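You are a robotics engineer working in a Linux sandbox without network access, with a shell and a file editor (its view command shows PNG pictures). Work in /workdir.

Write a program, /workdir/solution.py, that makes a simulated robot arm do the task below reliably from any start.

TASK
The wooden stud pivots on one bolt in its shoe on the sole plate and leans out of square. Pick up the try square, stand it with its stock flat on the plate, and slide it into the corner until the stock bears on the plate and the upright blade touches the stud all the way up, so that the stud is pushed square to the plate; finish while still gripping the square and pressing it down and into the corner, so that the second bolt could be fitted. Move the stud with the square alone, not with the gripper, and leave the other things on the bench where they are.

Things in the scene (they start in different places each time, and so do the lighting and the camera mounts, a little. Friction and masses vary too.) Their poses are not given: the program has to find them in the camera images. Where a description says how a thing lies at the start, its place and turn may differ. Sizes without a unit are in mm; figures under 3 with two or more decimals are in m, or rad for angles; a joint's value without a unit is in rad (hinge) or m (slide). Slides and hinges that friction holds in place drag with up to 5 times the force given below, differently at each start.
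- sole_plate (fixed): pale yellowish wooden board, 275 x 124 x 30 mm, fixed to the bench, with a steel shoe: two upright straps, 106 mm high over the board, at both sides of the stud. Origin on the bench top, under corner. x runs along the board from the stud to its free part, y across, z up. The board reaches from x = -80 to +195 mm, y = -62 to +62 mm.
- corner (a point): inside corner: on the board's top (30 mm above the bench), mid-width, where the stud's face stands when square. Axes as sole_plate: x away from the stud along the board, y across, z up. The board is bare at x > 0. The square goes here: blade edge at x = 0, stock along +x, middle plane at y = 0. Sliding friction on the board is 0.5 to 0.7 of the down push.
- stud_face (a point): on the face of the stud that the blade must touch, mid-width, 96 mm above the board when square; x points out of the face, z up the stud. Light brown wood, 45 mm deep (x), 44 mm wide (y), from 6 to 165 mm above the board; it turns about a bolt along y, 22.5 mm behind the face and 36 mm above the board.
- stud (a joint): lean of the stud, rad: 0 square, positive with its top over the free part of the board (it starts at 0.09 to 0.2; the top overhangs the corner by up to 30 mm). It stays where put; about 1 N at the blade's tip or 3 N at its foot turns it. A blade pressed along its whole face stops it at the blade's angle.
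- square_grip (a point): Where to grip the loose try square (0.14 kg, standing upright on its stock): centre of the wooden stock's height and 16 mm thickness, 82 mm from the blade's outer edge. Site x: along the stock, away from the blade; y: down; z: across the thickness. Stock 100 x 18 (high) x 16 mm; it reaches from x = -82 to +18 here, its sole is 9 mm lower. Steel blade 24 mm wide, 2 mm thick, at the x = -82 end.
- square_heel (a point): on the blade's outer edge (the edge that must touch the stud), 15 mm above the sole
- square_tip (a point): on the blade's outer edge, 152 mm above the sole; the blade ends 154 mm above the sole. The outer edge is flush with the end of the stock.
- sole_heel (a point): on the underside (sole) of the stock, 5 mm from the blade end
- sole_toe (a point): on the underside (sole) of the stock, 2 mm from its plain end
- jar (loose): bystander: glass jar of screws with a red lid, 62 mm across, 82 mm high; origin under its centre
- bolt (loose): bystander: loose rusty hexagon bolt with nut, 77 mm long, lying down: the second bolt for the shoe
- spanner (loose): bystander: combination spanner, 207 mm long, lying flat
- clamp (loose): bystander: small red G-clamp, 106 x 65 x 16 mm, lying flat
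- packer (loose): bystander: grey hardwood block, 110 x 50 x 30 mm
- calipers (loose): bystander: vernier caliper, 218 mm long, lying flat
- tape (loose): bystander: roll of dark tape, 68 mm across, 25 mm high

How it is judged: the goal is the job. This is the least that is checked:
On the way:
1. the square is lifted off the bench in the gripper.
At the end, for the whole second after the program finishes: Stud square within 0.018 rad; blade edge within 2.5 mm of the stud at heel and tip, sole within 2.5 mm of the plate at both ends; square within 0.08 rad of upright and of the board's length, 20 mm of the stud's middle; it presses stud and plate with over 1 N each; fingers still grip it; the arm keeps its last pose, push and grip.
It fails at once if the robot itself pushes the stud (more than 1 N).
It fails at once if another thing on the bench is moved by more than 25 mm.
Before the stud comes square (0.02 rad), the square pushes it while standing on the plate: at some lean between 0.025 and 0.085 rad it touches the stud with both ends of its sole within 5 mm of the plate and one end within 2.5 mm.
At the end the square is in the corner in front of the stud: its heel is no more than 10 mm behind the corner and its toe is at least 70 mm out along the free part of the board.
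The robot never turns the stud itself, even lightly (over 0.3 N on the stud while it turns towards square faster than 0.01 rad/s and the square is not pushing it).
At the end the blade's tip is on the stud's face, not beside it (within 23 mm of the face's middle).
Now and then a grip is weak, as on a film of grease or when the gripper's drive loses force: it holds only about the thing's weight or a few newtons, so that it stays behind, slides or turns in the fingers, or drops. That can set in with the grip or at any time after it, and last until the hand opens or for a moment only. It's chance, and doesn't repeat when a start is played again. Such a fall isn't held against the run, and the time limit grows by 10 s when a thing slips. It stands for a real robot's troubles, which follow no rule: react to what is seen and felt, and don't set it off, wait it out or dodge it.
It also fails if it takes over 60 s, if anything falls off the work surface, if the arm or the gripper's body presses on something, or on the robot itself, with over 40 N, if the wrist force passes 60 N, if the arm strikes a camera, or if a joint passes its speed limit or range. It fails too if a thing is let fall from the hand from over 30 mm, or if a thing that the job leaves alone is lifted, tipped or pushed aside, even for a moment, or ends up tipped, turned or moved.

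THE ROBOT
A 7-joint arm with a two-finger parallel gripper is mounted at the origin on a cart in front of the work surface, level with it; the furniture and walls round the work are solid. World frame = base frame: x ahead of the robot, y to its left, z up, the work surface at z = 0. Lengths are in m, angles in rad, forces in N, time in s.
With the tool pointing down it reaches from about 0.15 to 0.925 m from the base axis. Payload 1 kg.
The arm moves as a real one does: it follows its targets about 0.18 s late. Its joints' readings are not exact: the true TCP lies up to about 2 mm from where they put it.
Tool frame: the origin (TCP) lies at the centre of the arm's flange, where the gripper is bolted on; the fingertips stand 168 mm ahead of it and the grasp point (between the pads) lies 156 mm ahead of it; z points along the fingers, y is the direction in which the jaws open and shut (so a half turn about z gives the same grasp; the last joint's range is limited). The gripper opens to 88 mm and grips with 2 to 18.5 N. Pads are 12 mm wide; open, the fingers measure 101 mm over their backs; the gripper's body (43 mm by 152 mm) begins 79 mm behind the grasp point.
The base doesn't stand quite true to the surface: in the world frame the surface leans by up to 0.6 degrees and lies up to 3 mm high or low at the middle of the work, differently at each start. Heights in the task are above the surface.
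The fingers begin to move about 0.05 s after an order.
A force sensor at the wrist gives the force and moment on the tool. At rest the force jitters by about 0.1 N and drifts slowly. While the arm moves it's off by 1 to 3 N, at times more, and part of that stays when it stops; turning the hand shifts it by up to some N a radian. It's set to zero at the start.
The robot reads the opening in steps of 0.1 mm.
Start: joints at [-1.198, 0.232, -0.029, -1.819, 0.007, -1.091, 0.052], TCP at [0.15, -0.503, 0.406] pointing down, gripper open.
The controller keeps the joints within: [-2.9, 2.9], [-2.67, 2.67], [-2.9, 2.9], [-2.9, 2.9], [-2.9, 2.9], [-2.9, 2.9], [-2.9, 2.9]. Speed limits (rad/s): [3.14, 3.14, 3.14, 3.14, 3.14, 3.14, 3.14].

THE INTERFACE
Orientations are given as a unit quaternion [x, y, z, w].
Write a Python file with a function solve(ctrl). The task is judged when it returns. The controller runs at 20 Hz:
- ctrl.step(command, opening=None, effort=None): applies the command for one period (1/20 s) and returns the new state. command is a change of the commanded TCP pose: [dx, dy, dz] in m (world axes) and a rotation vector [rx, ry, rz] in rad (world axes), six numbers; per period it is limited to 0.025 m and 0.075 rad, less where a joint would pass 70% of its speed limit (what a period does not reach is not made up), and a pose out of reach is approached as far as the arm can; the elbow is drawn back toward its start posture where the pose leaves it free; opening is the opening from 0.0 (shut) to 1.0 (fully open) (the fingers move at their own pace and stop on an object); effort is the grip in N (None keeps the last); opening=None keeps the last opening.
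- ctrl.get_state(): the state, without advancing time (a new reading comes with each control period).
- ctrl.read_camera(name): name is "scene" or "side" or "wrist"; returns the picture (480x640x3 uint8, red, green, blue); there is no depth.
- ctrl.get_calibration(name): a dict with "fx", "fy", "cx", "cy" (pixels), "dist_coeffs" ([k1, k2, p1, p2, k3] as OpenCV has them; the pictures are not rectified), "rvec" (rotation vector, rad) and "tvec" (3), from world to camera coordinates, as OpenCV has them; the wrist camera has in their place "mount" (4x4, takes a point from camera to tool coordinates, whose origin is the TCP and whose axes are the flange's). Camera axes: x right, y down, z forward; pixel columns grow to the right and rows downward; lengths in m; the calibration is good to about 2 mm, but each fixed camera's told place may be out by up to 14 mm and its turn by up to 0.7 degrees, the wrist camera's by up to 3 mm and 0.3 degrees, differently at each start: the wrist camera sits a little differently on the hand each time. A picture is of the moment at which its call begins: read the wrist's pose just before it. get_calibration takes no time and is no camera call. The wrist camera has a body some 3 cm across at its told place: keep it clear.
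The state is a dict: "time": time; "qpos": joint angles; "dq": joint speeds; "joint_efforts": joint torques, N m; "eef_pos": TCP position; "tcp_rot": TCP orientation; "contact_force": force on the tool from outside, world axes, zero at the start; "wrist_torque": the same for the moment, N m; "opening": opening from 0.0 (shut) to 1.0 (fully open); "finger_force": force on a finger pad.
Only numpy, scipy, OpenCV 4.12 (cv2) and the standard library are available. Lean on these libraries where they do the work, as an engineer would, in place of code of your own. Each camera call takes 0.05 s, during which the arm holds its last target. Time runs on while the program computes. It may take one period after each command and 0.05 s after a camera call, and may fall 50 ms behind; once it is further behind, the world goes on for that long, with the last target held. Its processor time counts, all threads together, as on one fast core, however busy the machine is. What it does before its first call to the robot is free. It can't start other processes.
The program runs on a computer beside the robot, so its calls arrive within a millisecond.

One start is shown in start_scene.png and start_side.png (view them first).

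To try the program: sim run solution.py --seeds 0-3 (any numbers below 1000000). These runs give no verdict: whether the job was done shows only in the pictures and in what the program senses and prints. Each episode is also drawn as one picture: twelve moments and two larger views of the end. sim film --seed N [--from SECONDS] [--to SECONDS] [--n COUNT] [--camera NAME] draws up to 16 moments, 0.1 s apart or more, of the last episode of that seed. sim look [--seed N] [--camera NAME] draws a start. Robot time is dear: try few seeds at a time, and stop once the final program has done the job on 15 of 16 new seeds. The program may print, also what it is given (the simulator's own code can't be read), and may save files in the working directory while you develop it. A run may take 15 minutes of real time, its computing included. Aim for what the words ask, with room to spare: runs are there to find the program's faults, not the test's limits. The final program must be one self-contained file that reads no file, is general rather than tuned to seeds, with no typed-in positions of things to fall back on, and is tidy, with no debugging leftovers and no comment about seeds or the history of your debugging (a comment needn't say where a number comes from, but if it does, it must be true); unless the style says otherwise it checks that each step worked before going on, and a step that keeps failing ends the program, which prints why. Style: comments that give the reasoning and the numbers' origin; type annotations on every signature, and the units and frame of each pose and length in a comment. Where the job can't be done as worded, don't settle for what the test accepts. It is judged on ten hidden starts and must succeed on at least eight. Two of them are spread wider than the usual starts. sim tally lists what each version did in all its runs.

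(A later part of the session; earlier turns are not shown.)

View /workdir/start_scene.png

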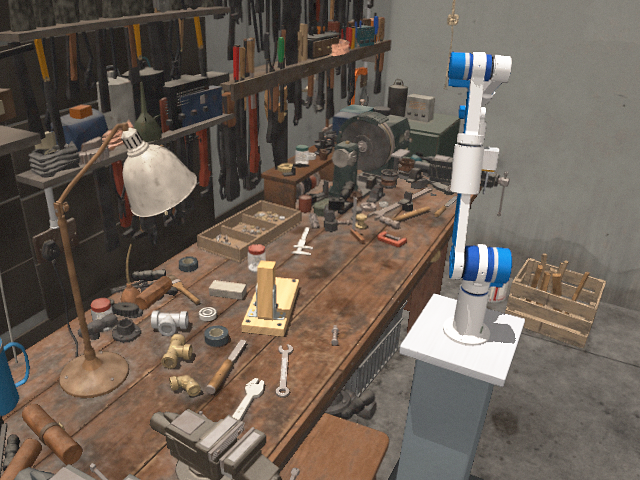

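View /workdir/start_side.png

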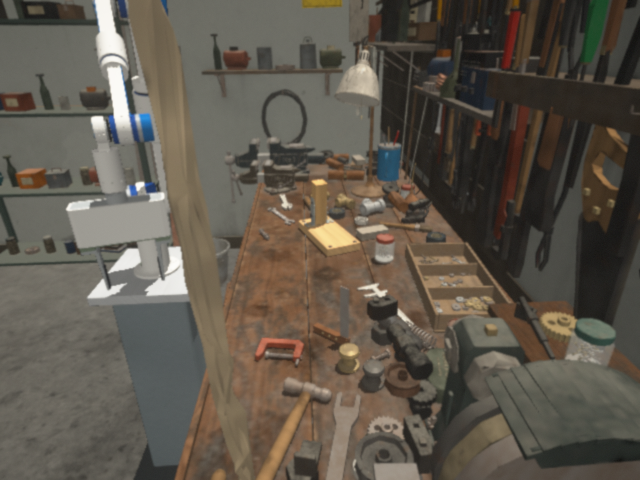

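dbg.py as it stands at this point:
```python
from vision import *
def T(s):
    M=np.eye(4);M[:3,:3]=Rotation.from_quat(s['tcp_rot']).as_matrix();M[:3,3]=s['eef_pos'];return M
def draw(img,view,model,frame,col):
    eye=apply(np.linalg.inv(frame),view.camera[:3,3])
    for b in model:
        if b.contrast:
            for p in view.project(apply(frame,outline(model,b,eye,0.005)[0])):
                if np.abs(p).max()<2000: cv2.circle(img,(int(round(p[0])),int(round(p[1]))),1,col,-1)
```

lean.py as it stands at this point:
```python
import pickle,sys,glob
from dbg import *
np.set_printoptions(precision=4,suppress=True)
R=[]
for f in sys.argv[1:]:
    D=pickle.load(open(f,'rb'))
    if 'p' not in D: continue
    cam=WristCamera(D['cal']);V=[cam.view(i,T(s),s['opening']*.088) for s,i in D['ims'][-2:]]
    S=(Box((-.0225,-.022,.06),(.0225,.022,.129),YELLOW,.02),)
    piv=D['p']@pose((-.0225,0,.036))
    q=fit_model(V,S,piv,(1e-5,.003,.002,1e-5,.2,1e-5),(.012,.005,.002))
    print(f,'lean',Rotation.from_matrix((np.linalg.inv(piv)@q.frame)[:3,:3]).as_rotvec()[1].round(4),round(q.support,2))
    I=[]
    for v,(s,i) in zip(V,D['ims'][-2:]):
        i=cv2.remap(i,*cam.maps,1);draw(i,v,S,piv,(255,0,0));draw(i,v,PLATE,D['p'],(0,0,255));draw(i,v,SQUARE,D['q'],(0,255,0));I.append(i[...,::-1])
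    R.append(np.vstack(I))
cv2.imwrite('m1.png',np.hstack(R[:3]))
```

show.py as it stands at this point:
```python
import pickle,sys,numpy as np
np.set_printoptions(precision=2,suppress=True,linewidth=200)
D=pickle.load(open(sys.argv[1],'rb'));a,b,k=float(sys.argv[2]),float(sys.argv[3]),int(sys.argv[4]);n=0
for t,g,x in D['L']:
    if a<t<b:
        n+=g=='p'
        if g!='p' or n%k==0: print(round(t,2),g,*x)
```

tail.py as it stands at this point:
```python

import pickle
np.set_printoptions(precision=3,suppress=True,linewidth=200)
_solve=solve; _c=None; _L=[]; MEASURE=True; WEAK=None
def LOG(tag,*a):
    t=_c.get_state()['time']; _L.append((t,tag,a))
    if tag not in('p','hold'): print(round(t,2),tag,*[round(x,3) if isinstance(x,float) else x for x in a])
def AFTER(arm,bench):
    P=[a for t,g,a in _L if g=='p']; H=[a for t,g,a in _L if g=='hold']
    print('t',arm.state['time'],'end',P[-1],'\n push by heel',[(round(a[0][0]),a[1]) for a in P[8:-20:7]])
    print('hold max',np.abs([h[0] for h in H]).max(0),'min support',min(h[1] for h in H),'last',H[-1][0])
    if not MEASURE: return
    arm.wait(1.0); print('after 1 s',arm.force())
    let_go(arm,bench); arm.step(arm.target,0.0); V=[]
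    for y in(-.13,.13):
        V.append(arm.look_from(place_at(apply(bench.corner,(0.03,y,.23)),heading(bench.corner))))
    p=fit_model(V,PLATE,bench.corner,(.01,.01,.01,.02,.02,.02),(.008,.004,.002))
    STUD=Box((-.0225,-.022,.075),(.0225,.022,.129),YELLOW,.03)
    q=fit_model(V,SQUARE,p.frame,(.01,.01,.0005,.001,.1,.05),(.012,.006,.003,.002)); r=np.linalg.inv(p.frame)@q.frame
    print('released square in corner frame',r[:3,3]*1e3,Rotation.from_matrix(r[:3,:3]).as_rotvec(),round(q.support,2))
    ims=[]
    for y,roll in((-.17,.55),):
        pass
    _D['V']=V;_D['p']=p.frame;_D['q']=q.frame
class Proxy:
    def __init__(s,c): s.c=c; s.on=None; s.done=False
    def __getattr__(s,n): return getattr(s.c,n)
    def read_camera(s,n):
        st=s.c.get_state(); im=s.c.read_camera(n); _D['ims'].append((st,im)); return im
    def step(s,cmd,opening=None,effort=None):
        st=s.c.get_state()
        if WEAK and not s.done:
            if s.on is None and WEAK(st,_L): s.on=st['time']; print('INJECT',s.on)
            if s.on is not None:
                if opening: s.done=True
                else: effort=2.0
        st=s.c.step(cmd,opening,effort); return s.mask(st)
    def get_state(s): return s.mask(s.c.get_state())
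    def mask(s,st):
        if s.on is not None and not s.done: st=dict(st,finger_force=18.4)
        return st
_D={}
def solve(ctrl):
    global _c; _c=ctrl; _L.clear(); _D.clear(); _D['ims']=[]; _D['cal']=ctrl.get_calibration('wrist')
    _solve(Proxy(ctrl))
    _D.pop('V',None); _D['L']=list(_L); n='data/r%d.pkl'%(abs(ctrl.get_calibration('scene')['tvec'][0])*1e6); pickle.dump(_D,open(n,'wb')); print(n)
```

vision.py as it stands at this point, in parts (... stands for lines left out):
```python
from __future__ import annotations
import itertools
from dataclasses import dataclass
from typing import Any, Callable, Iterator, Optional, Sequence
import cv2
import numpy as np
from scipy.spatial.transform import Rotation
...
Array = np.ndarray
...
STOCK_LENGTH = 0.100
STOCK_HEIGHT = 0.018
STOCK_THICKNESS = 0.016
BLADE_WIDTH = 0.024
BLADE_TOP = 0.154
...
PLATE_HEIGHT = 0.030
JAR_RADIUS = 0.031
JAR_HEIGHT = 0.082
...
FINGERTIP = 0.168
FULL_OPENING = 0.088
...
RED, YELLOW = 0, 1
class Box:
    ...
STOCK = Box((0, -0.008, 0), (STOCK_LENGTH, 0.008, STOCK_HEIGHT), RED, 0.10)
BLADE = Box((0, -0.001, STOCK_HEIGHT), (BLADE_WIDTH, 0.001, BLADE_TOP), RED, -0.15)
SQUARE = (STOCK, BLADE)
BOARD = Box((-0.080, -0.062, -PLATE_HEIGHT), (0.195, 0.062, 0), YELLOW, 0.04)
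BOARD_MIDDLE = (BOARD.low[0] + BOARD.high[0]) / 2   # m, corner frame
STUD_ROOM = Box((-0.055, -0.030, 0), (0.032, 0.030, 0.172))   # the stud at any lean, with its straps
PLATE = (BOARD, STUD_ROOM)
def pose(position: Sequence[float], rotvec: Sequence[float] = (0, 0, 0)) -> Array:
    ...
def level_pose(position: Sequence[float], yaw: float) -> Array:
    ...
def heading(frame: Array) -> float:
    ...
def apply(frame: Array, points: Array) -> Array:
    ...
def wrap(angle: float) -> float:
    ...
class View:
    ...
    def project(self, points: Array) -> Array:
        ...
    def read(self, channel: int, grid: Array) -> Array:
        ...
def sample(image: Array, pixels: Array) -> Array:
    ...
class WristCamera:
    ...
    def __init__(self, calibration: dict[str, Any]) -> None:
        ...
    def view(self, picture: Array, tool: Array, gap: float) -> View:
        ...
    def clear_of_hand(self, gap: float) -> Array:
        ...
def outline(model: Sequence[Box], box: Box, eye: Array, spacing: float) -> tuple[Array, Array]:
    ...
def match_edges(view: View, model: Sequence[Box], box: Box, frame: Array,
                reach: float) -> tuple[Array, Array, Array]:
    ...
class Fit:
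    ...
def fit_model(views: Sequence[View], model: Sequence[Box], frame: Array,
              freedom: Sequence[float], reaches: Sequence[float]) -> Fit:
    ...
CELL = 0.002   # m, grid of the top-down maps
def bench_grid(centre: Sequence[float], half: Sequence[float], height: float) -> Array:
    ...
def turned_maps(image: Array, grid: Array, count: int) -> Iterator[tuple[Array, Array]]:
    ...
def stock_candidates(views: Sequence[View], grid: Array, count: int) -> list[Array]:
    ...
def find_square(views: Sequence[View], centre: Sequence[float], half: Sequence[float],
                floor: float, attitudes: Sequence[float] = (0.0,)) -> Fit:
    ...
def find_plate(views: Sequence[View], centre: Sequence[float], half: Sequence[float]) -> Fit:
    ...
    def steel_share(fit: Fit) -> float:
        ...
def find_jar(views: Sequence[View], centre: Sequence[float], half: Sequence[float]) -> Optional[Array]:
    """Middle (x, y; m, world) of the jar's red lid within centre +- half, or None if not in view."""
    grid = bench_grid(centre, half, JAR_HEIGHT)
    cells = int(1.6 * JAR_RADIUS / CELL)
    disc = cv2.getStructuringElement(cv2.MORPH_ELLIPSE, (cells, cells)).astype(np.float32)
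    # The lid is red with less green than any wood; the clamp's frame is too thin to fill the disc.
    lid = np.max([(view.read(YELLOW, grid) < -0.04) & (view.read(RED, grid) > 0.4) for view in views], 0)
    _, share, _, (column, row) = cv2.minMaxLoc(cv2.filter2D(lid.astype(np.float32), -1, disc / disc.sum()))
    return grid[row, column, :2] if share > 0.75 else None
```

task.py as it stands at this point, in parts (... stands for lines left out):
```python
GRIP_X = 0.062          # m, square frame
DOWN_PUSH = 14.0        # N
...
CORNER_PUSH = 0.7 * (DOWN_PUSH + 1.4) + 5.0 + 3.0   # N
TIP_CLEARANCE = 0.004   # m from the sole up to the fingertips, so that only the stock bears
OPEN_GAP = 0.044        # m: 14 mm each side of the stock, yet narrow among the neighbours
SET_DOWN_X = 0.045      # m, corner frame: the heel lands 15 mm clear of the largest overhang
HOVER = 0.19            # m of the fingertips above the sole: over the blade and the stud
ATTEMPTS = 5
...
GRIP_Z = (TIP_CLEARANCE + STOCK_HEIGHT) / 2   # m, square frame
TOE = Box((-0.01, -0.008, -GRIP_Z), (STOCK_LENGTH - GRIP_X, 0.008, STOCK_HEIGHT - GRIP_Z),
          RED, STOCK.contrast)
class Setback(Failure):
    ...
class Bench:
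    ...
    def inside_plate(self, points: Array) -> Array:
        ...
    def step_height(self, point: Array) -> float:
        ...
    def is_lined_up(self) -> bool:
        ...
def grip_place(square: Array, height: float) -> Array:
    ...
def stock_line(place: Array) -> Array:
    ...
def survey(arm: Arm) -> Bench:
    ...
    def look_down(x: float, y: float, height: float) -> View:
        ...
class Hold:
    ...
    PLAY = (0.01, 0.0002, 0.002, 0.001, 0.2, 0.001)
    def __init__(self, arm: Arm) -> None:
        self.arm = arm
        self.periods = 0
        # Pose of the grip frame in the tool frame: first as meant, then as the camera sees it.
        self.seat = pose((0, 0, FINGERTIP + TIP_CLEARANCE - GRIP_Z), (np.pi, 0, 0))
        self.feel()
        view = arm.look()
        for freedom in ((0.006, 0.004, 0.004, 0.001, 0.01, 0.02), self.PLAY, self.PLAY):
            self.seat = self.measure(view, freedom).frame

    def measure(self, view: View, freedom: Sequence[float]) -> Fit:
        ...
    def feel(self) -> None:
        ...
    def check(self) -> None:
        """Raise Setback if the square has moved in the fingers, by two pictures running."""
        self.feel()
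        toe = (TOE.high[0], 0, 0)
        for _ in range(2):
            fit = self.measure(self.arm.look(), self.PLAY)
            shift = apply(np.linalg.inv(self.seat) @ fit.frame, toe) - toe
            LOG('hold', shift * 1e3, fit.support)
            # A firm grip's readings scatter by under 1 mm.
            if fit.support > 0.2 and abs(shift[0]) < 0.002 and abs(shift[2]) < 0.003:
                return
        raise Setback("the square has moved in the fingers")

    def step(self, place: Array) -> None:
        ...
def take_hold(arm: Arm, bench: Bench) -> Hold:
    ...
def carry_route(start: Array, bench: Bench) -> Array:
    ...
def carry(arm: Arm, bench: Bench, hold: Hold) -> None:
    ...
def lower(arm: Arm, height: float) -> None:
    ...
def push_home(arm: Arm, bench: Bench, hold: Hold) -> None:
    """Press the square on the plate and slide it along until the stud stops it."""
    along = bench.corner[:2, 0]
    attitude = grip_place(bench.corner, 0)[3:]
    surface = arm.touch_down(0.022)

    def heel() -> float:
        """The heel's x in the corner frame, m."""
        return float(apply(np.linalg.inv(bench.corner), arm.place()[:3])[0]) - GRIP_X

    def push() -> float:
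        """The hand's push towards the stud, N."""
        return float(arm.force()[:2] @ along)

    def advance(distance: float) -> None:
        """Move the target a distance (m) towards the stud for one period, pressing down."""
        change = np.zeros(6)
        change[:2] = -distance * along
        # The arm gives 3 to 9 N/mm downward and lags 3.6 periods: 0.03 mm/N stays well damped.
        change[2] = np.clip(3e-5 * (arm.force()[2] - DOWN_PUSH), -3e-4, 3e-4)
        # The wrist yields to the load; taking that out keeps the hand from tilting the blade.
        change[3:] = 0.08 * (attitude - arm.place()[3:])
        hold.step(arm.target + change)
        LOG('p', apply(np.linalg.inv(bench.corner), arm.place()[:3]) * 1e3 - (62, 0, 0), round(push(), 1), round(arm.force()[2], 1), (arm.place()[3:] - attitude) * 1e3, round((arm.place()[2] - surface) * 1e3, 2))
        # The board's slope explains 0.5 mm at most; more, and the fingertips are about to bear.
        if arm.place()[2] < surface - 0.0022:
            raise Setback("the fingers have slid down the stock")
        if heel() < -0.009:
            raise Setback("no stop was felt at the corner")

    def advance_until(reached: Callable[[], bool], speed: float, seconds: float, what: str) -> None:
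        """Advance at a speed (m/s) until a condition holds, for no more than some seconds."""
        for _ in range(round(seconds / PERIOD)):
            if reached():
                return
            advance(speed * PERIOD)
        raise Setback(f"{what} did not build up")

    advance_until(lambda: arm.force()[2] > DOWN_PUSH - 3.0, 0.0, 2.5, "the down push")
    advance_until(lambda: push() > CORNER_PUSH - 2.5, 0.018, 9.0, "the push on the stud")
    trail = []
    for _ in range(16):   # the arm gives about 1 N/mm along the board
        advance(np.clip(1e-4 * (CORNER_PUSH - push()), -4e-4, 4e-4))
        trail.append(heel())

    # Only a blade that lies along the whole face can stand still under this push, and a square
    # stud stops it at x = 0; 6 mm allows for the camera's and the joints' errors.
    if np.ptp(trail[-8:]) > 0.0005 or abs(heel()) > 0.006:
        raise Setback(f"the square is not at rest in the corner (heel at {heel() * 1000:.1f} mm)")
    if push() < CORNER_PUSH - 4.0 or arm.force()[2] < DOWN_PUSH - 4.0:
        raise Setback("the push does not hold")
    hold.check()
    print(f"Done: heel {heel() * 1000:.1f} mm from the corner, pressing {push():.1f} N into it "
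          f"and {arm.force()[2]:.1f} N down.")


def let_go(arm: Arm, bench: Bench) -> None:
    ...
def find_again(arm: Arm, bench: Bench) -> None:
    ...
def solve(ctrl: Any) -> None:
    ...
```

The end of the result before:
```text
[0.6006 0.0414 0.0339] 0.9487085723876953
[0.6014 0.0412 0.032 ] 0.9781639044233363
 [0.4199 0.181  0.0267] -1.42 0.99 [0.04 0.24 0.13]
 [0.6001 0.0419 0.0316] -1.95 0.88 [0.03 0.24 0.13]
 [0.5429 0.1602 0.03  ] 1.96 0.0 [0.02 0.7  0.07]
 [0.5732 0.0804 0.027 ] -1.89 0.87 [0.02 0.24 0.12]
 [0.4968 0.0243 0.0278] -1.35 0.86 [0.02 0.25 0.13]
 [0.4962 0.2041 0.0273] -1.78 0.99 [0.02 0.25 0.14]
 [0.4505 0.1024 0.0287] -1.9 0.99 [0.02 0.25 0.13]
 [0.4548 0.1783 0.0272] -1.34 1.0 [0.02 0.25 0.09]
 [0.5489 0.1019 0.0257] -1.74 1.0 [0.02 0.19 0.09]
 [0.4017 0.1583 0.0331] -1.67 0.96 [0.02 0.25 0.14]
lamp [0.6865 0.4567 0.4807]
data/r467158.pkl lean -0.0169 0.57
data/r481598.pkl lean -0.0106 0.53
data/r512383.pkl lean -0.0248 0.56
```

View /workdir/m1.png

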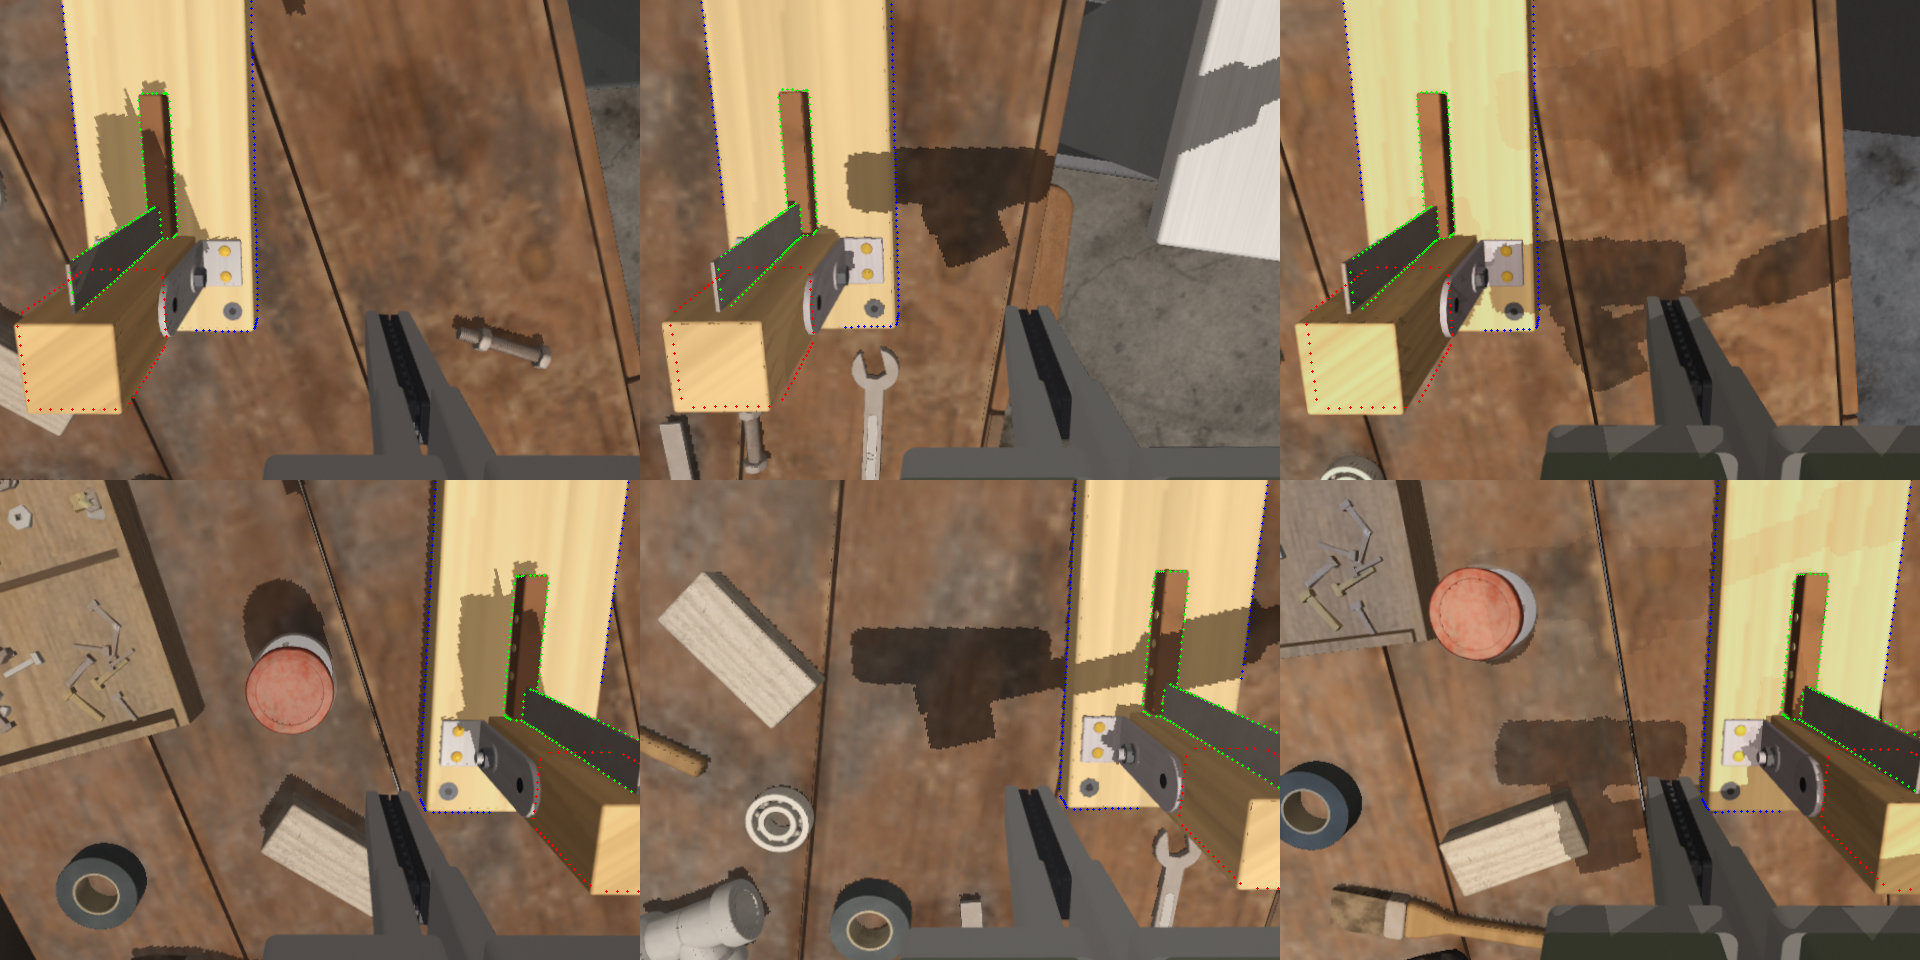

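```bash
cd /workdir; python3 - <<'E'
s=open('tail.py').read()
a=s.index("    for y in(-.13");b=s.index("class Proxy")
s=s[:a]+'''    arm.step(arm.target,0.06)
    arm.look_from(place_at(apply(bench.corner,(-0.066,-0.02,.19)),heading(bench.corner)))
    _D['p']=bench.corner
'''+s[b:]
s=s.replace("else: effort=2.0","else:\n                    effort=2.0\n                    if DROP: opening=0.0165/.088 if st['time']-s.on<.3 else 0.0").replace("WEAK=None","WEAK=None; DROP=False")
s=s.replace("_D={}\n","""_D={}
def since(tag,dt):
    return lambda st,L: any(g==tag and st['time']-t>dt for t,g,a in L)
def rising(st,L):
    return any(g=='touch' and st['time']-t>2 for t,g,a in L) and st['eef_pos'][2]>_b[0].level+.168+.004+.037
def pushing(st,L):
    P=[a for t,g,a in L if g=='p']; return bool(P) and P[-1][0][0]<10
_b=[0]; _survey=survey
def survey(arm):
    _b[0]=_survey(arm); return _b[0]
""")
open('tail.py','w').write(s)
E
mk(){ cat vision.py robot.py task.py tail.py > dev_$1.py; echo "$2" >> dev_$1.py; }
mk a "WEAK=since('touch',2.6)"; mk b "WEAK=rising"; mk c "WEAK=pushing"; mk d "WEAK=since('touch',2.8);DROP=True"
(sim run dev_a.py --seeds 10 >a.txt & sim run dev_b.py --seeds 11 >b.txt & sim run dev_c.py --seeds 12 >c.txt & sim run dev_d.py --seeds 13 > d.txt; wait); cat a.txt b.txt c.txt d.txt
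```

```text
seed 10: ran (41.52 s, 0.97 s of it while the program computed)
  peaks (forces smoothed over 0.04 s; joint_speed as a share of its limit): {'wrist_N': 24.8, 'joint_speed': 0.24}
  printed:
    6.69 bench [0.556 0.081 0.029] -1.846 [ 0.478 -0.247 -0.013] -1.635 [ 0.736 -0.022]
    8.54 close [ 0.479 -0.247 -0.007] -1.638 0.982
    9.64 close [ 0.479 -0.247 -0.004] -1.637 0.971
    11.64 touch 0.005
    INJECT 14.2917
    At 16.6 s the square has moved in the fingers; letting go.
    19.59 again 0.0 [ 0.505 -0.136 -0.004] -1.731 0.998
    20.49 close [ 0.504 -0.135 -0.005] -1.73 0.997
    21.59 close [ 0.504 -0.136 -0.004] -1.73 0.984
    23.59 touch 0.005
    Done: heel -0.2 mm from the corner, pressing 18.2 N into it and 15.5 N down.
    t 35.3417 end (array([-0.164,  4.588,  6.715]), 18.2, np.float64(15.5), array([-3.097, -3.79 , -2.184]), np.float64(-0.0)) 
     push by heel [(45, 1.5), (42, 3.2), (36, 3.3), (30, 3.8), (24, 3.7), (17, 4.8), (13, 6.8), (9, 7.0), (2, 6.8), (0, 13.5)]
    hold max [ 1.218  0.116 14.818] min support 0.9045630368319425 last [-0.032  0.029 -0.975]
    after 1 s [ -5.11  -18.006  15.042]
    data/r477034.pkl
seed 10 drawn, picture: /workdir/pics/film_24_10.png
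1 run
seed 11: ran (42.02 s, 0.77 s of it while the program computed)
  peaks (forces smoothed over 0.04 s; joint_speed as a share of its limit): {'wrist_N': 29.44, 'joint_speed': 0.55}
  printed:
    6.42 bench [0.469 0.178 0.024] -1.944 [ 0.468 -0.478 -0.006] 1.791 [ 0.714 -0.022]
    9.72 close [ 0.476 -0.485 -0.007] 1.798 0.858
    10.82 close [ 0.476 -0.485 -0.007] 1.798 0.847
    12.92 touch 0.005
    At 14.7 s the square has moved in the fingers; letting go.
    INJECT 16.0667
    17.62 again 0.0 [ 0.478 -0.485 -0.007] 1.772 0.862
    18.52 close [ 0.477 -0.485 -0.006] 1.772 0.853
    19.62 close [ 0.477 -0.485 -0.006] 1.772 0.863
    21.77 touch 0.004
    Done: heel -2.0 mm from the corner, pressing 18.5 N into it and 13.8 N down.
    t 36.0167 end (array([-1.993,  2.874,  5.895]), 18.5, np.float64(13.8), array([-3.073, -3.585, -2.339]), np.float64(-0.07)) 
     push by heel [(45, 4.7), (39, 4.5), (32, 4.5), (25, 4.4), (19, 3.5), (13, 4.7), (10, 8.3), (3, 7.5), (-2, 9.3)]
    hold max [2.216 0.417 8.615] min support 0.7043124354162882 last [-0.372 -0.12  -2.52 ]
    after 1 s [ -5.957 -17.693  13.975]
    data/r471494.pkl
seed 11 drawn, picture: /workdir/pics/film_23_11.png
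1 run
seed 12: ran (48.49 s, 0.79 s of it while the program computed)
  peaks (forces smoothed over 0.04 s; joint_speed as a share of its limit): {'wrist_N': 41.5, 'joint_speed': 0.53}
  printed:
    6.69 bench [0.518 0.233 0.03 ] -1.825 [ 0.508 -0.221  0.005] 0.469 None
    8.99 close [ 0.509 -0.223  0.   ] 0.475 0.985
    10.09 close [ 0.51  -0.223  0.   ] 0.474 0.966
    12.54 touch 0.002
    At 19.6 s the fingers have slid down the stock; letting go.
    22.44 again 0.03 [0.506 0.19  0.027] -1.821 0.999
    23.14 close [0.506 0.19  0.026] -1.821 0.995
    24.24 close [0.506 0.19  0.028] -1.823 0.966
    26.59 touch 0.002
    INJECT 31.0917
    At 31.2 s the fingers have slid down the stock; letting go.
    34.04 again 0.03 [0.516 0.225 0.027] -1.811 1.0
    34.74 close [0.516 0.226 0.027] -1.812 1.0
    35.84 close [0.516 0.226 0.028] -1.812 0.968
    38.19 touch 0.002
    Done: heel -0.3 mm from the corner, pressing 18.1 N into it and 14.8 N down.
    t 42.4917 end (array([-0.327,  4.496,  3.815]), 18.1, np.float64(14.8), array([-3.578, -4.263, -2.021]), np.float64(-0.1)) 
     push by heel [(45, 1.1), (43, 3.1), (37, 3.4), (30, 3.5), (25, 3.7), (18, 3.6), (14, 6.2), (7, 2.7), (8, 1.8), (6, 5.0), (1, 5.1), (0, 11.5)]
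    hold max [0.347 0.293 1.533] min support 0.7783666090531782 last [ 0.176  0.054 -0.493]
    after 1 s [ -6.444 -17.649  14.636]
    data/r462052.pkl
seed 12 drawn, picture: /workdir/pics/film_22_12.png
1 run
seed 13: ran (42.84 s, 0.74 s of it while the program computed)
  peaks (forces smoothed over 0.04 s; joint_speed as a share of its limit): {'wrist_N': 27.17, 'joint_speed': 0.55}
  printed:
    6.67 bench [0.611 0.184 0.029] -1.759 [ 0.437 -0.296  0.003] 0.358 [ 0.73  -0.084]
    8.88 close [ 0.443 -0.299 -0.001] 0.364 0.922
    9.97 close [ 0.443 -0.299 -0.003] 0.363 0.922
    12.28 touch 0.003
    INJECT 15.125
    At 17.0 s the square has moved in the fingers; letting go.
    20.02 again 0.0 [ 0.482 -0.084 -0.004] -0.763 0.954
    21.02 close [ 0.482 -0.083 -0.003] -0.764 0.998
    22.12 close [ 0.482 -0.083 -0.003] -0.765 0.989
    24.38 touch 0.003
    Done: heel -2.1 mm from the corner, pressing 18.8 N into it and 15.3 N down.
    t 36.575 end (array([-2.143,  5.716,  5.216]), 18.8, np.float64(15.3), array([-2.14 , -3.187, -1.962]), np.float64(-0.07)) 
     push by heel [(45, 1.9), (41, 2.3), (36, 3.0), (30, 3.0), (24, 3.1), (18, 3.3), (12, 3.6), (9, 5.9), (2, 5.8), (-2, 8.1), (-2, 12.8)]
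    hold max [ 4.684  0.217 15.93 ] min support 0.2418667687310113 last [ 0.094 -0.008 -1.066]
    after 1 s [ -5.552 -18.222  14.913]
    data/r455792.pkl
seed 13 drawn, picture: /workdir/pics/film_25_13.png
1 run
```

```bash
cd /workdir; cat > lean.py <<'E'
import pickle,sys,glob
from dbg import *
R=[]
for f in sys.argv[1:]:
    D=pickle.load(open(f,'rb'))
    if 'p' not in D: continue
    cam=WristCamera(D['cal']);s,i=D['ims'][-1];v=cam.view(i,T(s),0);i=cv2.remap(i,*cam.maps,1)
    u=v.project(apply(D['p'],(0,0,.16))).astype(int)
    R.append(cv2.resize(i[max(0,u[1]-70):u[1]+50,u[0]-80:u[0]+80,::-1],(480,360),interpolation=cv2.INTER_CUBIC))
while len(R)%4: R.append(R[0]*0)
cv2.imwrite('m1.png',np.vstack([np.hstack(R[k:k+4]) for k in range(0,len(R),4)]))
E
python3 lean.py data/r477034.pkl data/r471494.pkl data/r462052.pkl data/r455792.pkl
python3 - <<'E'
import pickle,sys
sys.path.insert(0,'/workdir')
from dbg import *
np.set_printoptions(precision=1,suppress=True,linewidth=200)
D=pickle.load(open('/workdir/data/r462052.pkl','rb'));cam=WristCamera(D['cal'])
for s,i in D['ims']:
    if np.linalg.norm(s['contact_force'])>17 and s['time']<40: print(round(s['time'],2),s['contact_force'],end='; ')
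V=[cam.view(i,T(s),s['opening']*.088) for s,i in D['ims'][:4]]
cv2.imwrite('/workdir/m2.png',np.vstack([np.hstack([i[...,::-1] for s,i in D['ims'][1:4]]),np.hstack([cv2.applyColorMap(np.uint8(np.clip(v.channels[1]*800+128,0,255)),cv2.COLORMAP_TURBO) for v in V[1:]])]))
E
echo; python3 show.py data/r462052.pkl 18.6 19.8 1;python3 show.py data/r462052.pkl 30.7 31.5 1; python3 show.py data/r471494.pkl 21 36 100
```

View /workdir/m1.png

View /workdir/m2.png

```text

19.39 p [45.14  0.33  7.04] 0.6 3.8 [-0.28 -0.3   0.74] -0.32
19.44 p [45.17  0.39  6.64] 0.5 3.6 [-0.44 -0.26  0.87] -0.71
19.49 p [45.15  0.38  6.24] 0.4 3.3 [-0.42 -0.23  0.87] -1.12
19.59 hold [-0.17  0.22 -1.48] 0.9555555555555556
19.59 p [45.18  0.4   5.82] 0.5 3.3 [-0.54 -0.27  0.8 ] -1.53
19.64 p [45.15  0.35  5.12] 0.9 4.5 [-0.33 -0.32  0.53] -2.23
30.74 p [13.24  4.73  3.81] 6.2 15.1 [-2.01 -2.04 -0.48] -0.17
30.84 hold [ 0.03  0.01 -0.09] 0.9319509461868641
30.84 p [12.62  4.79  3.81] 6.1 14.9 [-2.21 -2.03 -0.42] -0.16
30.89 p [11.31  4.87  3.83] 6.0 14.5 [-2.4  -2.   -0.38] -0.14
30.94 p [10.8   4.88  3.81] 6.0 14.3 [-2.47 -2.05 -0.4 ] -0.16
30.99 p [10.21  4.89  3.82] 5.9 14.2 [-2.56 -2.01 -0.4 ] -0.15
31.09 hold [0.07 0.05 0.09] 0.9545344862827035
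31.09 p [9.38 4.91 3.81] 6.2 14.3 [-2.33 -1.78 -0.31] -0.17
31.14 p [6.59 3.94 2.89] 2.7 4.7 [-0.45 -0.42 -1.51] -1.08
31.19 p [5.08 2.93 2.06] 2.1 4.8 [ 1.84 -0.41 -3.  ] -1.91
31.24 p [3.84 2.19 1.48] 2.3 4.6 [ 3.13 -0.42 -4.08] -2.5
21.77 touch 0.004401585302202352
22.87 hold [-0.   -0.06 -1.18] 0.8452555634254633
23.12 hold [ 0.02 -0.07 -1.28] 0.8301707423010538
23.37 hold [-0.16 -0.1  -1.45] 0.8184330075286156
23.62 hold [-0.36 -0.14 -2.01] 0.8556731830943715
23.87 hold [-0.28 -0.07 -1.72] 0.8807187513871626
24.12 hold [-0.35 -0.13 -2.05] 0.9492976448752664
24.37 hold [-0.39 -0.12 -2.18] 0.8771995197642933
24.62 hold [-0.4  -0.11 -2.1 ] 0.9284025539051403
24.87 hold [-0.41 -0.1  -2.13] 0.8893191597678445
25.12 hold [-0.42 -0.12 -2.07] 0.9398334676569159
25.37 hold [-0.38 -0.12 -2.13] 0.9428962884947311
25.62 hold [-0.42 -0.13 -1.93] 0.9512079412286932
25.87 hold [-0.41 -0.14 -1.99] 0.9513225111850473
26.12 hold [-0.47 -0.12 -2.04] 0.8590392179267351
26.37 hold [-0.59 -0.18 -2.39] 0.8711201867391897
26.62 hold [-0.6  -0.21 -2.49] 0.8535659096457742
26.87 hold [-0.5  -0.17 -2.29] 0.8381756002252753
27.12 hold [-0.4  -0.2  -2.34] 0.7043124354162882
27.37 hold [-0.6  -0.23 -2.6 ] 0.9545454545454546
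27.62 hold [-0.52 -0.19 -2.42] 0.9597266804088246
27.87 hold [-0.53 -0.19 -2.34] 0.9594504616477273
28.42 hold [-0.55 -0.21 -2.52] 0.956504995172674
30.47 hold [-0.53 -0.22 -2.29] 0.9500813050703569
30.72 hold [-0.51 -0.2  -2.25] 0.9476018385453657
30.97 hold [-0.51 -0.16 -2.22] 0.9544776569713246
31.22 hold [-0.49 -0.17 -2.19] 0.9566557624123313
31.47 hold [-0.48 -0.17 -2.19] 0.9477845972234552
31.72 hold [-0.48 -0.17 -2.16] 0.9518841830166903
31.97 hold [-0.49 -0.17 -2.1 ] 0.9532758539373224
32.22 hold [-0.48 -0.16 -2.07] 0.9586608193137429
32.47 hold [-0.52 -0.16 -2.15] 0.9486639716408469
32.72 hold [-0.49 -0.19 -2.08] 0.9549047296697443
32.97 hold [-0.47 -0.18 -2.16] 0.9533505873246626
33.22 hold [-0.45 -0.15 -2.  ] 0.9528468738902699
33.47 hold [-0.46 -0.14 -2.24] 0.9559883637861772
33.72 hold [-0.48 -0.18 -2.42] 0.9534490758722479
33.97 hold [-0.49 -0.18 -2.31] 0.9470371766523882
34.22 hold [-0.47 -0.18 -2.31] 0.9543272365223278
34.47 hold [-0.48 -0.16 -2.36] 0.9581355181607333
34.72 hold [-0.46 -0.11 -2.67] 0.9470074393532493
34.97 hold [-0.46 -0.07 -2.98] 0.9366160306063566
35.22 hold [-0.44 -0.04 -3.  ] 0.9521650834517046
35.27 hold [-0.42 -0.04 -2.88] 0.9413042068481445
35.52 hold [-0.43 -0.04 -2.76] 0.9510374936190519
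35.77 hold [-0.39 -0.06 -2.71] 0.9381465911865234
```

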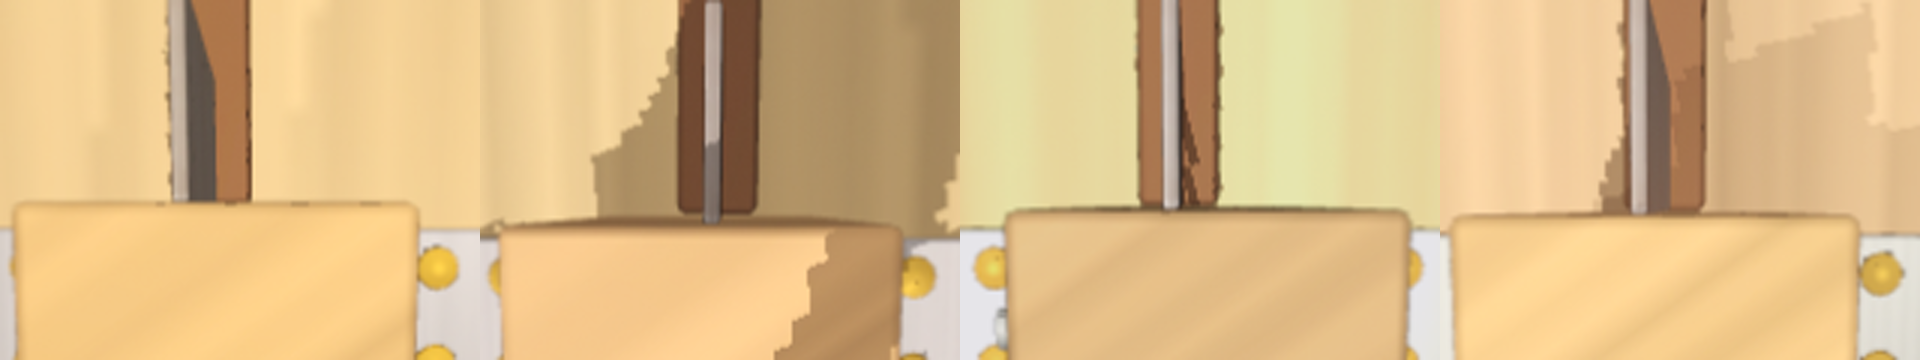

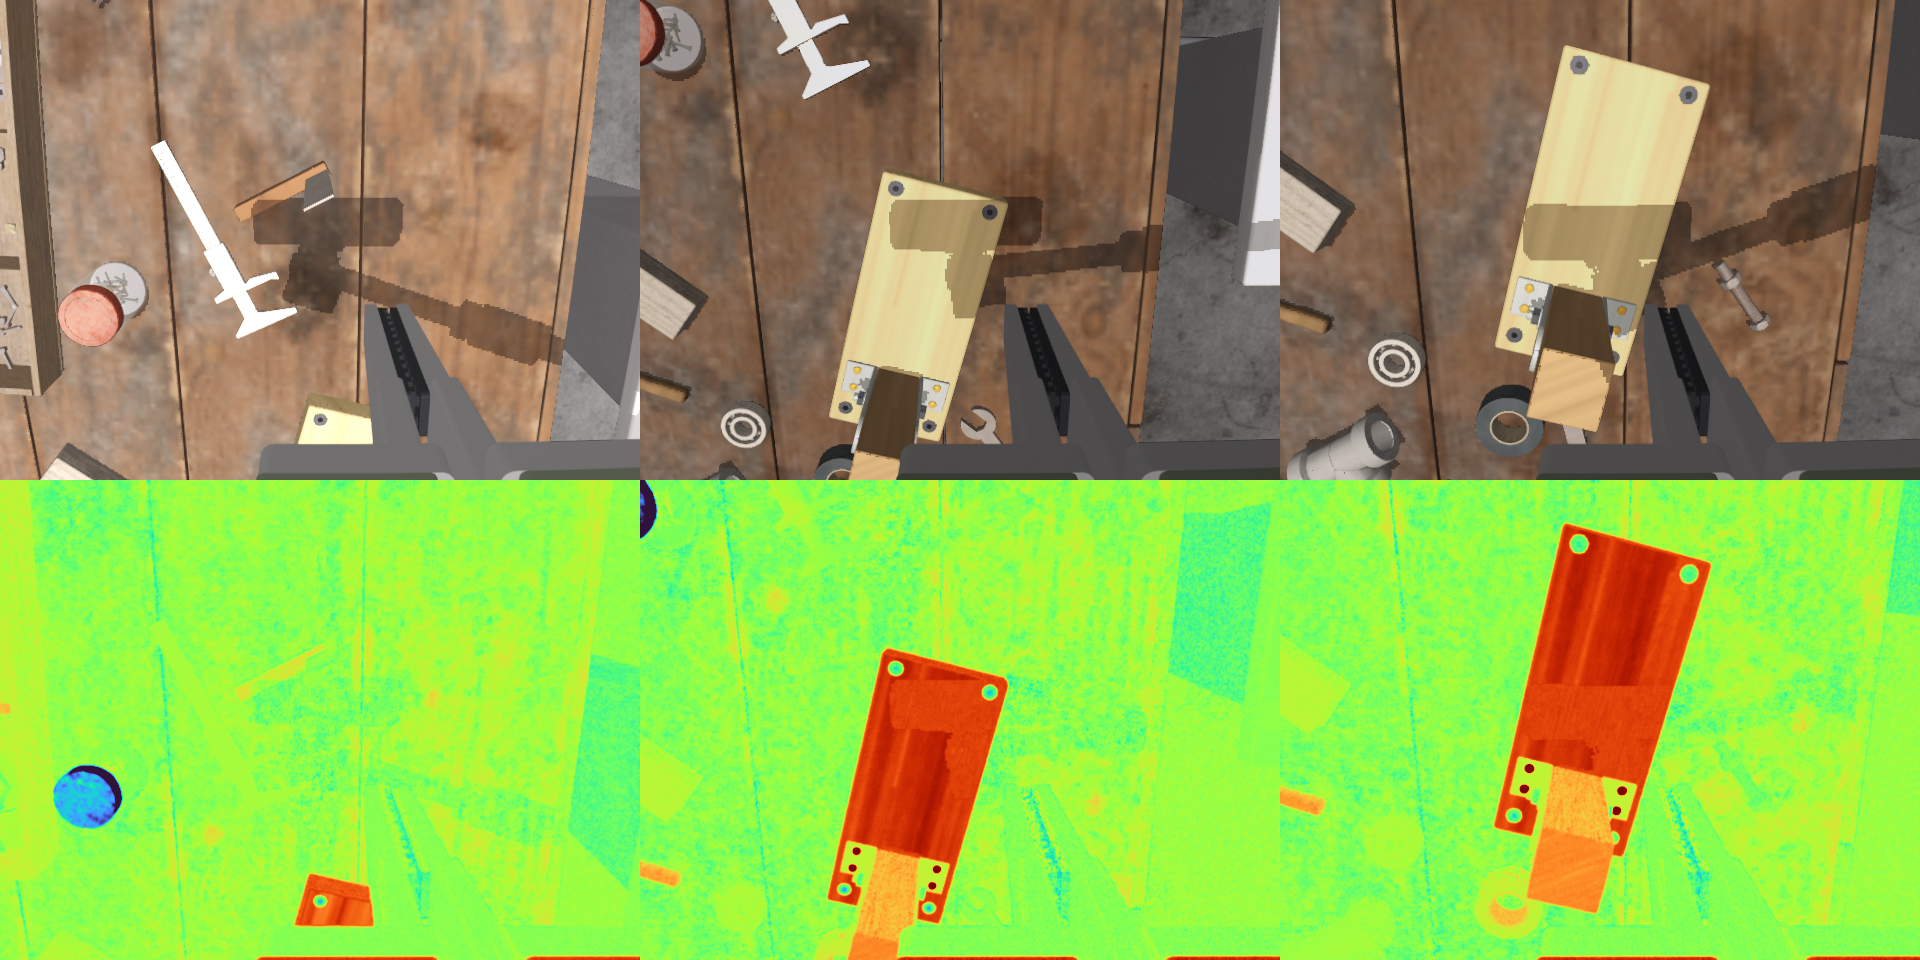

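```bash
cd /workdir; python3 - <<'E'
s=open('vision.py').read()
s=s.replace("< -0.04) & (view.read(RED, grid) > 0.4)","< -0.035) & (view.read(RED, grid) > 0.25)")
open('vision.py','w').write(s)
s=open('task.py').read()
s=s.replace('''        self.feel()
        view = arm.look()
        for freedom in ((0.006, 0.004, 0.004, 0.001, 0.01, 0.02), self.PLAY, self.PLAY):
            self.seat = self.measure(view, freedom).frame
''','''        self.memorise()

    def memorise(self) -> None:
        """Take the stock's present place in the fingers as the one to watch."""
        self.feel()
        view = self.arm.look()
        for freedom in ((0.006, 0.004, 0.004, 0.001, 0.01, 0.02), self.PLAY, self.PLAY):
            self.seat = self.measure(view, freedom).frame
''')
s=s.replace('''            # A firm grip's readings scatter by under 1 mm.
''','''            # As the background changes, a firm grip's readings wander by 0.6 mm along the stock
            # and 3 mm in height; a swing moves the toe by 8 mm or more.
''').replace("abs(shift[0]) < 0.002 and abs(shift[2]) < 0.003","abs(shift[0]) < 0.002 and abs(shift[2]) < 0.005")
s=s.replace('''"the down push")
''','''"the down push")
    hold.check()
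    hold.memorise()   # now seated flat, and against the background that it keeps to the end
''')
open('task.py','w').write(s)
s=open('tail.py').read()
s=s.replace("and st['eef_pos'][2]>","and st['opening']<.25 and st['eef_pos'][2]>")
s=s.replace("st=s.c.step(cmd,opening,effort); return","st=s.c.step(cmd,opening,effort); _D.setdefault('S',[]).append(st); return")
s=s.replace("    _D.pop('V',None);","    m=max(_D['S'],key=lambda s:np.linalg.norm(s['contact_force'])); print('peak',m['time'],m['contact_force'])\n    _D.pop('V',None);")
open('tail.py','w').write(s)
E
mk(){ cat vision.py robot.py task.py tail.py > dev_$1.py; echo "$2" >> dev_$1.py; }
mk b "WEAK=rising;MEASURE=False"; mk c "WEAK=pushing;MEASURE=False"; mk d "WEAK=rising;DROP=True;MEASURE=False"
(sim run dev_b.py --seeds 14 >b.txt & sim run dev_c.py --seeds 12 >c.txt & sim run dev_d.py --seeds 15-16 > d.txt; wait); cat b.txt c.txt d.txt | grep -v "close\|touch"
```

```text
seed 14: ran (36.53 s, 0.83 s of it while the program computed)
  peaks (forces smoothed over 0.04 s; joint_speed as a share of its limit): {'wrist_N': 22.43, 'joint_speed': 0.5}
  printed:
    6.52 bench [0.442 0.049 0.027] -1.281 [ 0.516 -0.23   0.   ] -0.324 [ 0.728 -0.044]
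    INJECT 13.7667
    At 16.1 s the square has moved in the fingers; letting go.
    19.07 again 0.0 [ 0.498 -0.171 -0.005] -0.617 0.851
    Done: heel -0.9 mm from the corner, pressing 18.2 N into it and 14.2 N down.
    t 35.0667 end (array([-0.913,  3.808,  6.04 ]), 18.2, np.float64(14.2), array([-3.341, -3.151,  2.512]), np.float64(-0.32)) 
     push by heel [(46, 1.7), (41, 3.5), (35, 3.9), (30, 4.1), (23, 4.1), (18, 6.3), (12, 6.8), (7, 6.9), (0, 6.8)]
    hold max [ 1.034  0.307 11.819] min support 0.8888053894042969 last [ 0.265  0.028 -0.35 ]
    peak 34.9667 [  5.558 -17.056  13.304]
    data/r507865.pkl
seed 14 drawn, picture: /workdir/pics/film_28_14.png
1 run
seed 12: ran (45.72 s, 0.87 s of it while the program computed)
  peaks (forces smoothed over 0.04 s; joint_speed as a share of its limit): {'wrist_N': 45.68, 'joint_speed': 0.53}
  printed:
    6.69 bench [0.518 0.233 0.03 ] -1.825 [ 0.508 -0.221  0.005] 0.469 [ 0.722 -0.1  ]
    INJECT 23.0917
    At 23.3 s the square has moved in the fingers; letting go.
    26.19 again 0.03 [0.516 0.224 0.027] -1.813 1.0
    At 32.8 s the square has moved in the fingers; letting go.
    35.74 again 0.03 [0.518 0.223 0.027] -1.819 0.999
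    Done: heel -0.4 mm from the corner, pressing 17.9 N into it and 14.7 N down.
    t 44.2917 end (array([-0.375,  7.213,  3.904]), 17.9, np.float64(14.7), array([-3.736, -4.398, -2.092]), np.float64(-0.06)) 
     push by heel [(44, 2.3), (40, 2.1), (34, 2.9), (27, 3.5), (21, 3.0), (15, 3.5), (12, 5.8), (9, 0.6), (7, 0.9), (10, 3.1), (6, 4.9), (2, 5.1), (0, 11.7)]
    hold max [4.692 0.409 1.596] min support 0.7972062717784535 last [ 0.259  0.101 -0.349]
    peak 33.6417 [-28.463   3.948  36.286]
    data/r462052.pkl
seed 12 drawn, picture: /workdir/pics/film_29_12.png
1 run
seed 15: ran (26.48 s, 2.28 s of it while the program computed)
  peaks (forces smoothed over 0.04 s; joint_speed as a share of its limit): {'wrist_N': 5.95, 'joint_speed': 0.43}
  printed:
    6.73 bench [0.63  0.185 0.028] -1.934 [ 0.391 -0.403 -0.005] -0.092 [ 0.728 -0.028]
    INJECT 17.2333
    At 18.9 s the square has moved in the fingers; letting go.
    21.86 again 0.03 [0.62  0.001 0.03 ] -2.481 0.292
    21.98 again 0.0 [ 0.493  0.205 -0.002] -1.818 0.152
    23.0 again 0.03 [0.625 0.003 0.009] -2.487 0.284
    23.24 again 0.0 [0.626 0.004 0.001] -2.497 0.331
    24.82 again 0.03 [ 0.616 -0.004  0.001] -2.489 0.162
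    25.18 again 0.0 [0.626 0.004 0.001] -2.489 0.237
    Stopped: the square is no longer standing near the hand; it may have fallen over.
    peak 12.8833 [-2.142  0.784  6.153]
    data/r458728.pkl
seed 16: ran (24.49 s, 2.24 s of it while the program computed)
  peaks (forces smoothed over 0.04 s; joint_speed as a share of its limit): {'wrist_N': 16.42, 'joint_speed': 0.24}
  printed:
    6.47 bench [0.495 0.187 0.031] -1.689 [ 0.478 -0.237  0.003] -2.01 [ 0.736 -0.018]
    INJECT 15.275
    At 17.0 s the square has moved in the fingers; letting go.
    19.96 again 0.03 [ 0.446 -0.032  0.031] -0.561 0.328
    20.08 again 0.0 [ 0.498 -0.066  0.002] 2.589 0.28
    21.12 again 0.03 [ 0.446 -0.036  0.03 ] -0.459 0.254
    21.37 again 0.0 [ 0.443 -0.037  0.006] -0.46 0.294
    22.83 again 0.03 [ 0.444 -0.035  0.027] -0.453 0.176
    23.19 again 0.0 [ 0.461 -0.047  0.005] 2.688 0.236
    Stopped: the square is no longer standing near the hand; it may have fallen over.
    peak 15.975 [ -6.176 -11.609  13.124]
    data/r466549.pkl
seed 15 drawn, picture: /workdir/pics/film_27_15.png
seed 16 drawn, picture: /workdir/pics/film_27_16.png
2 run
```

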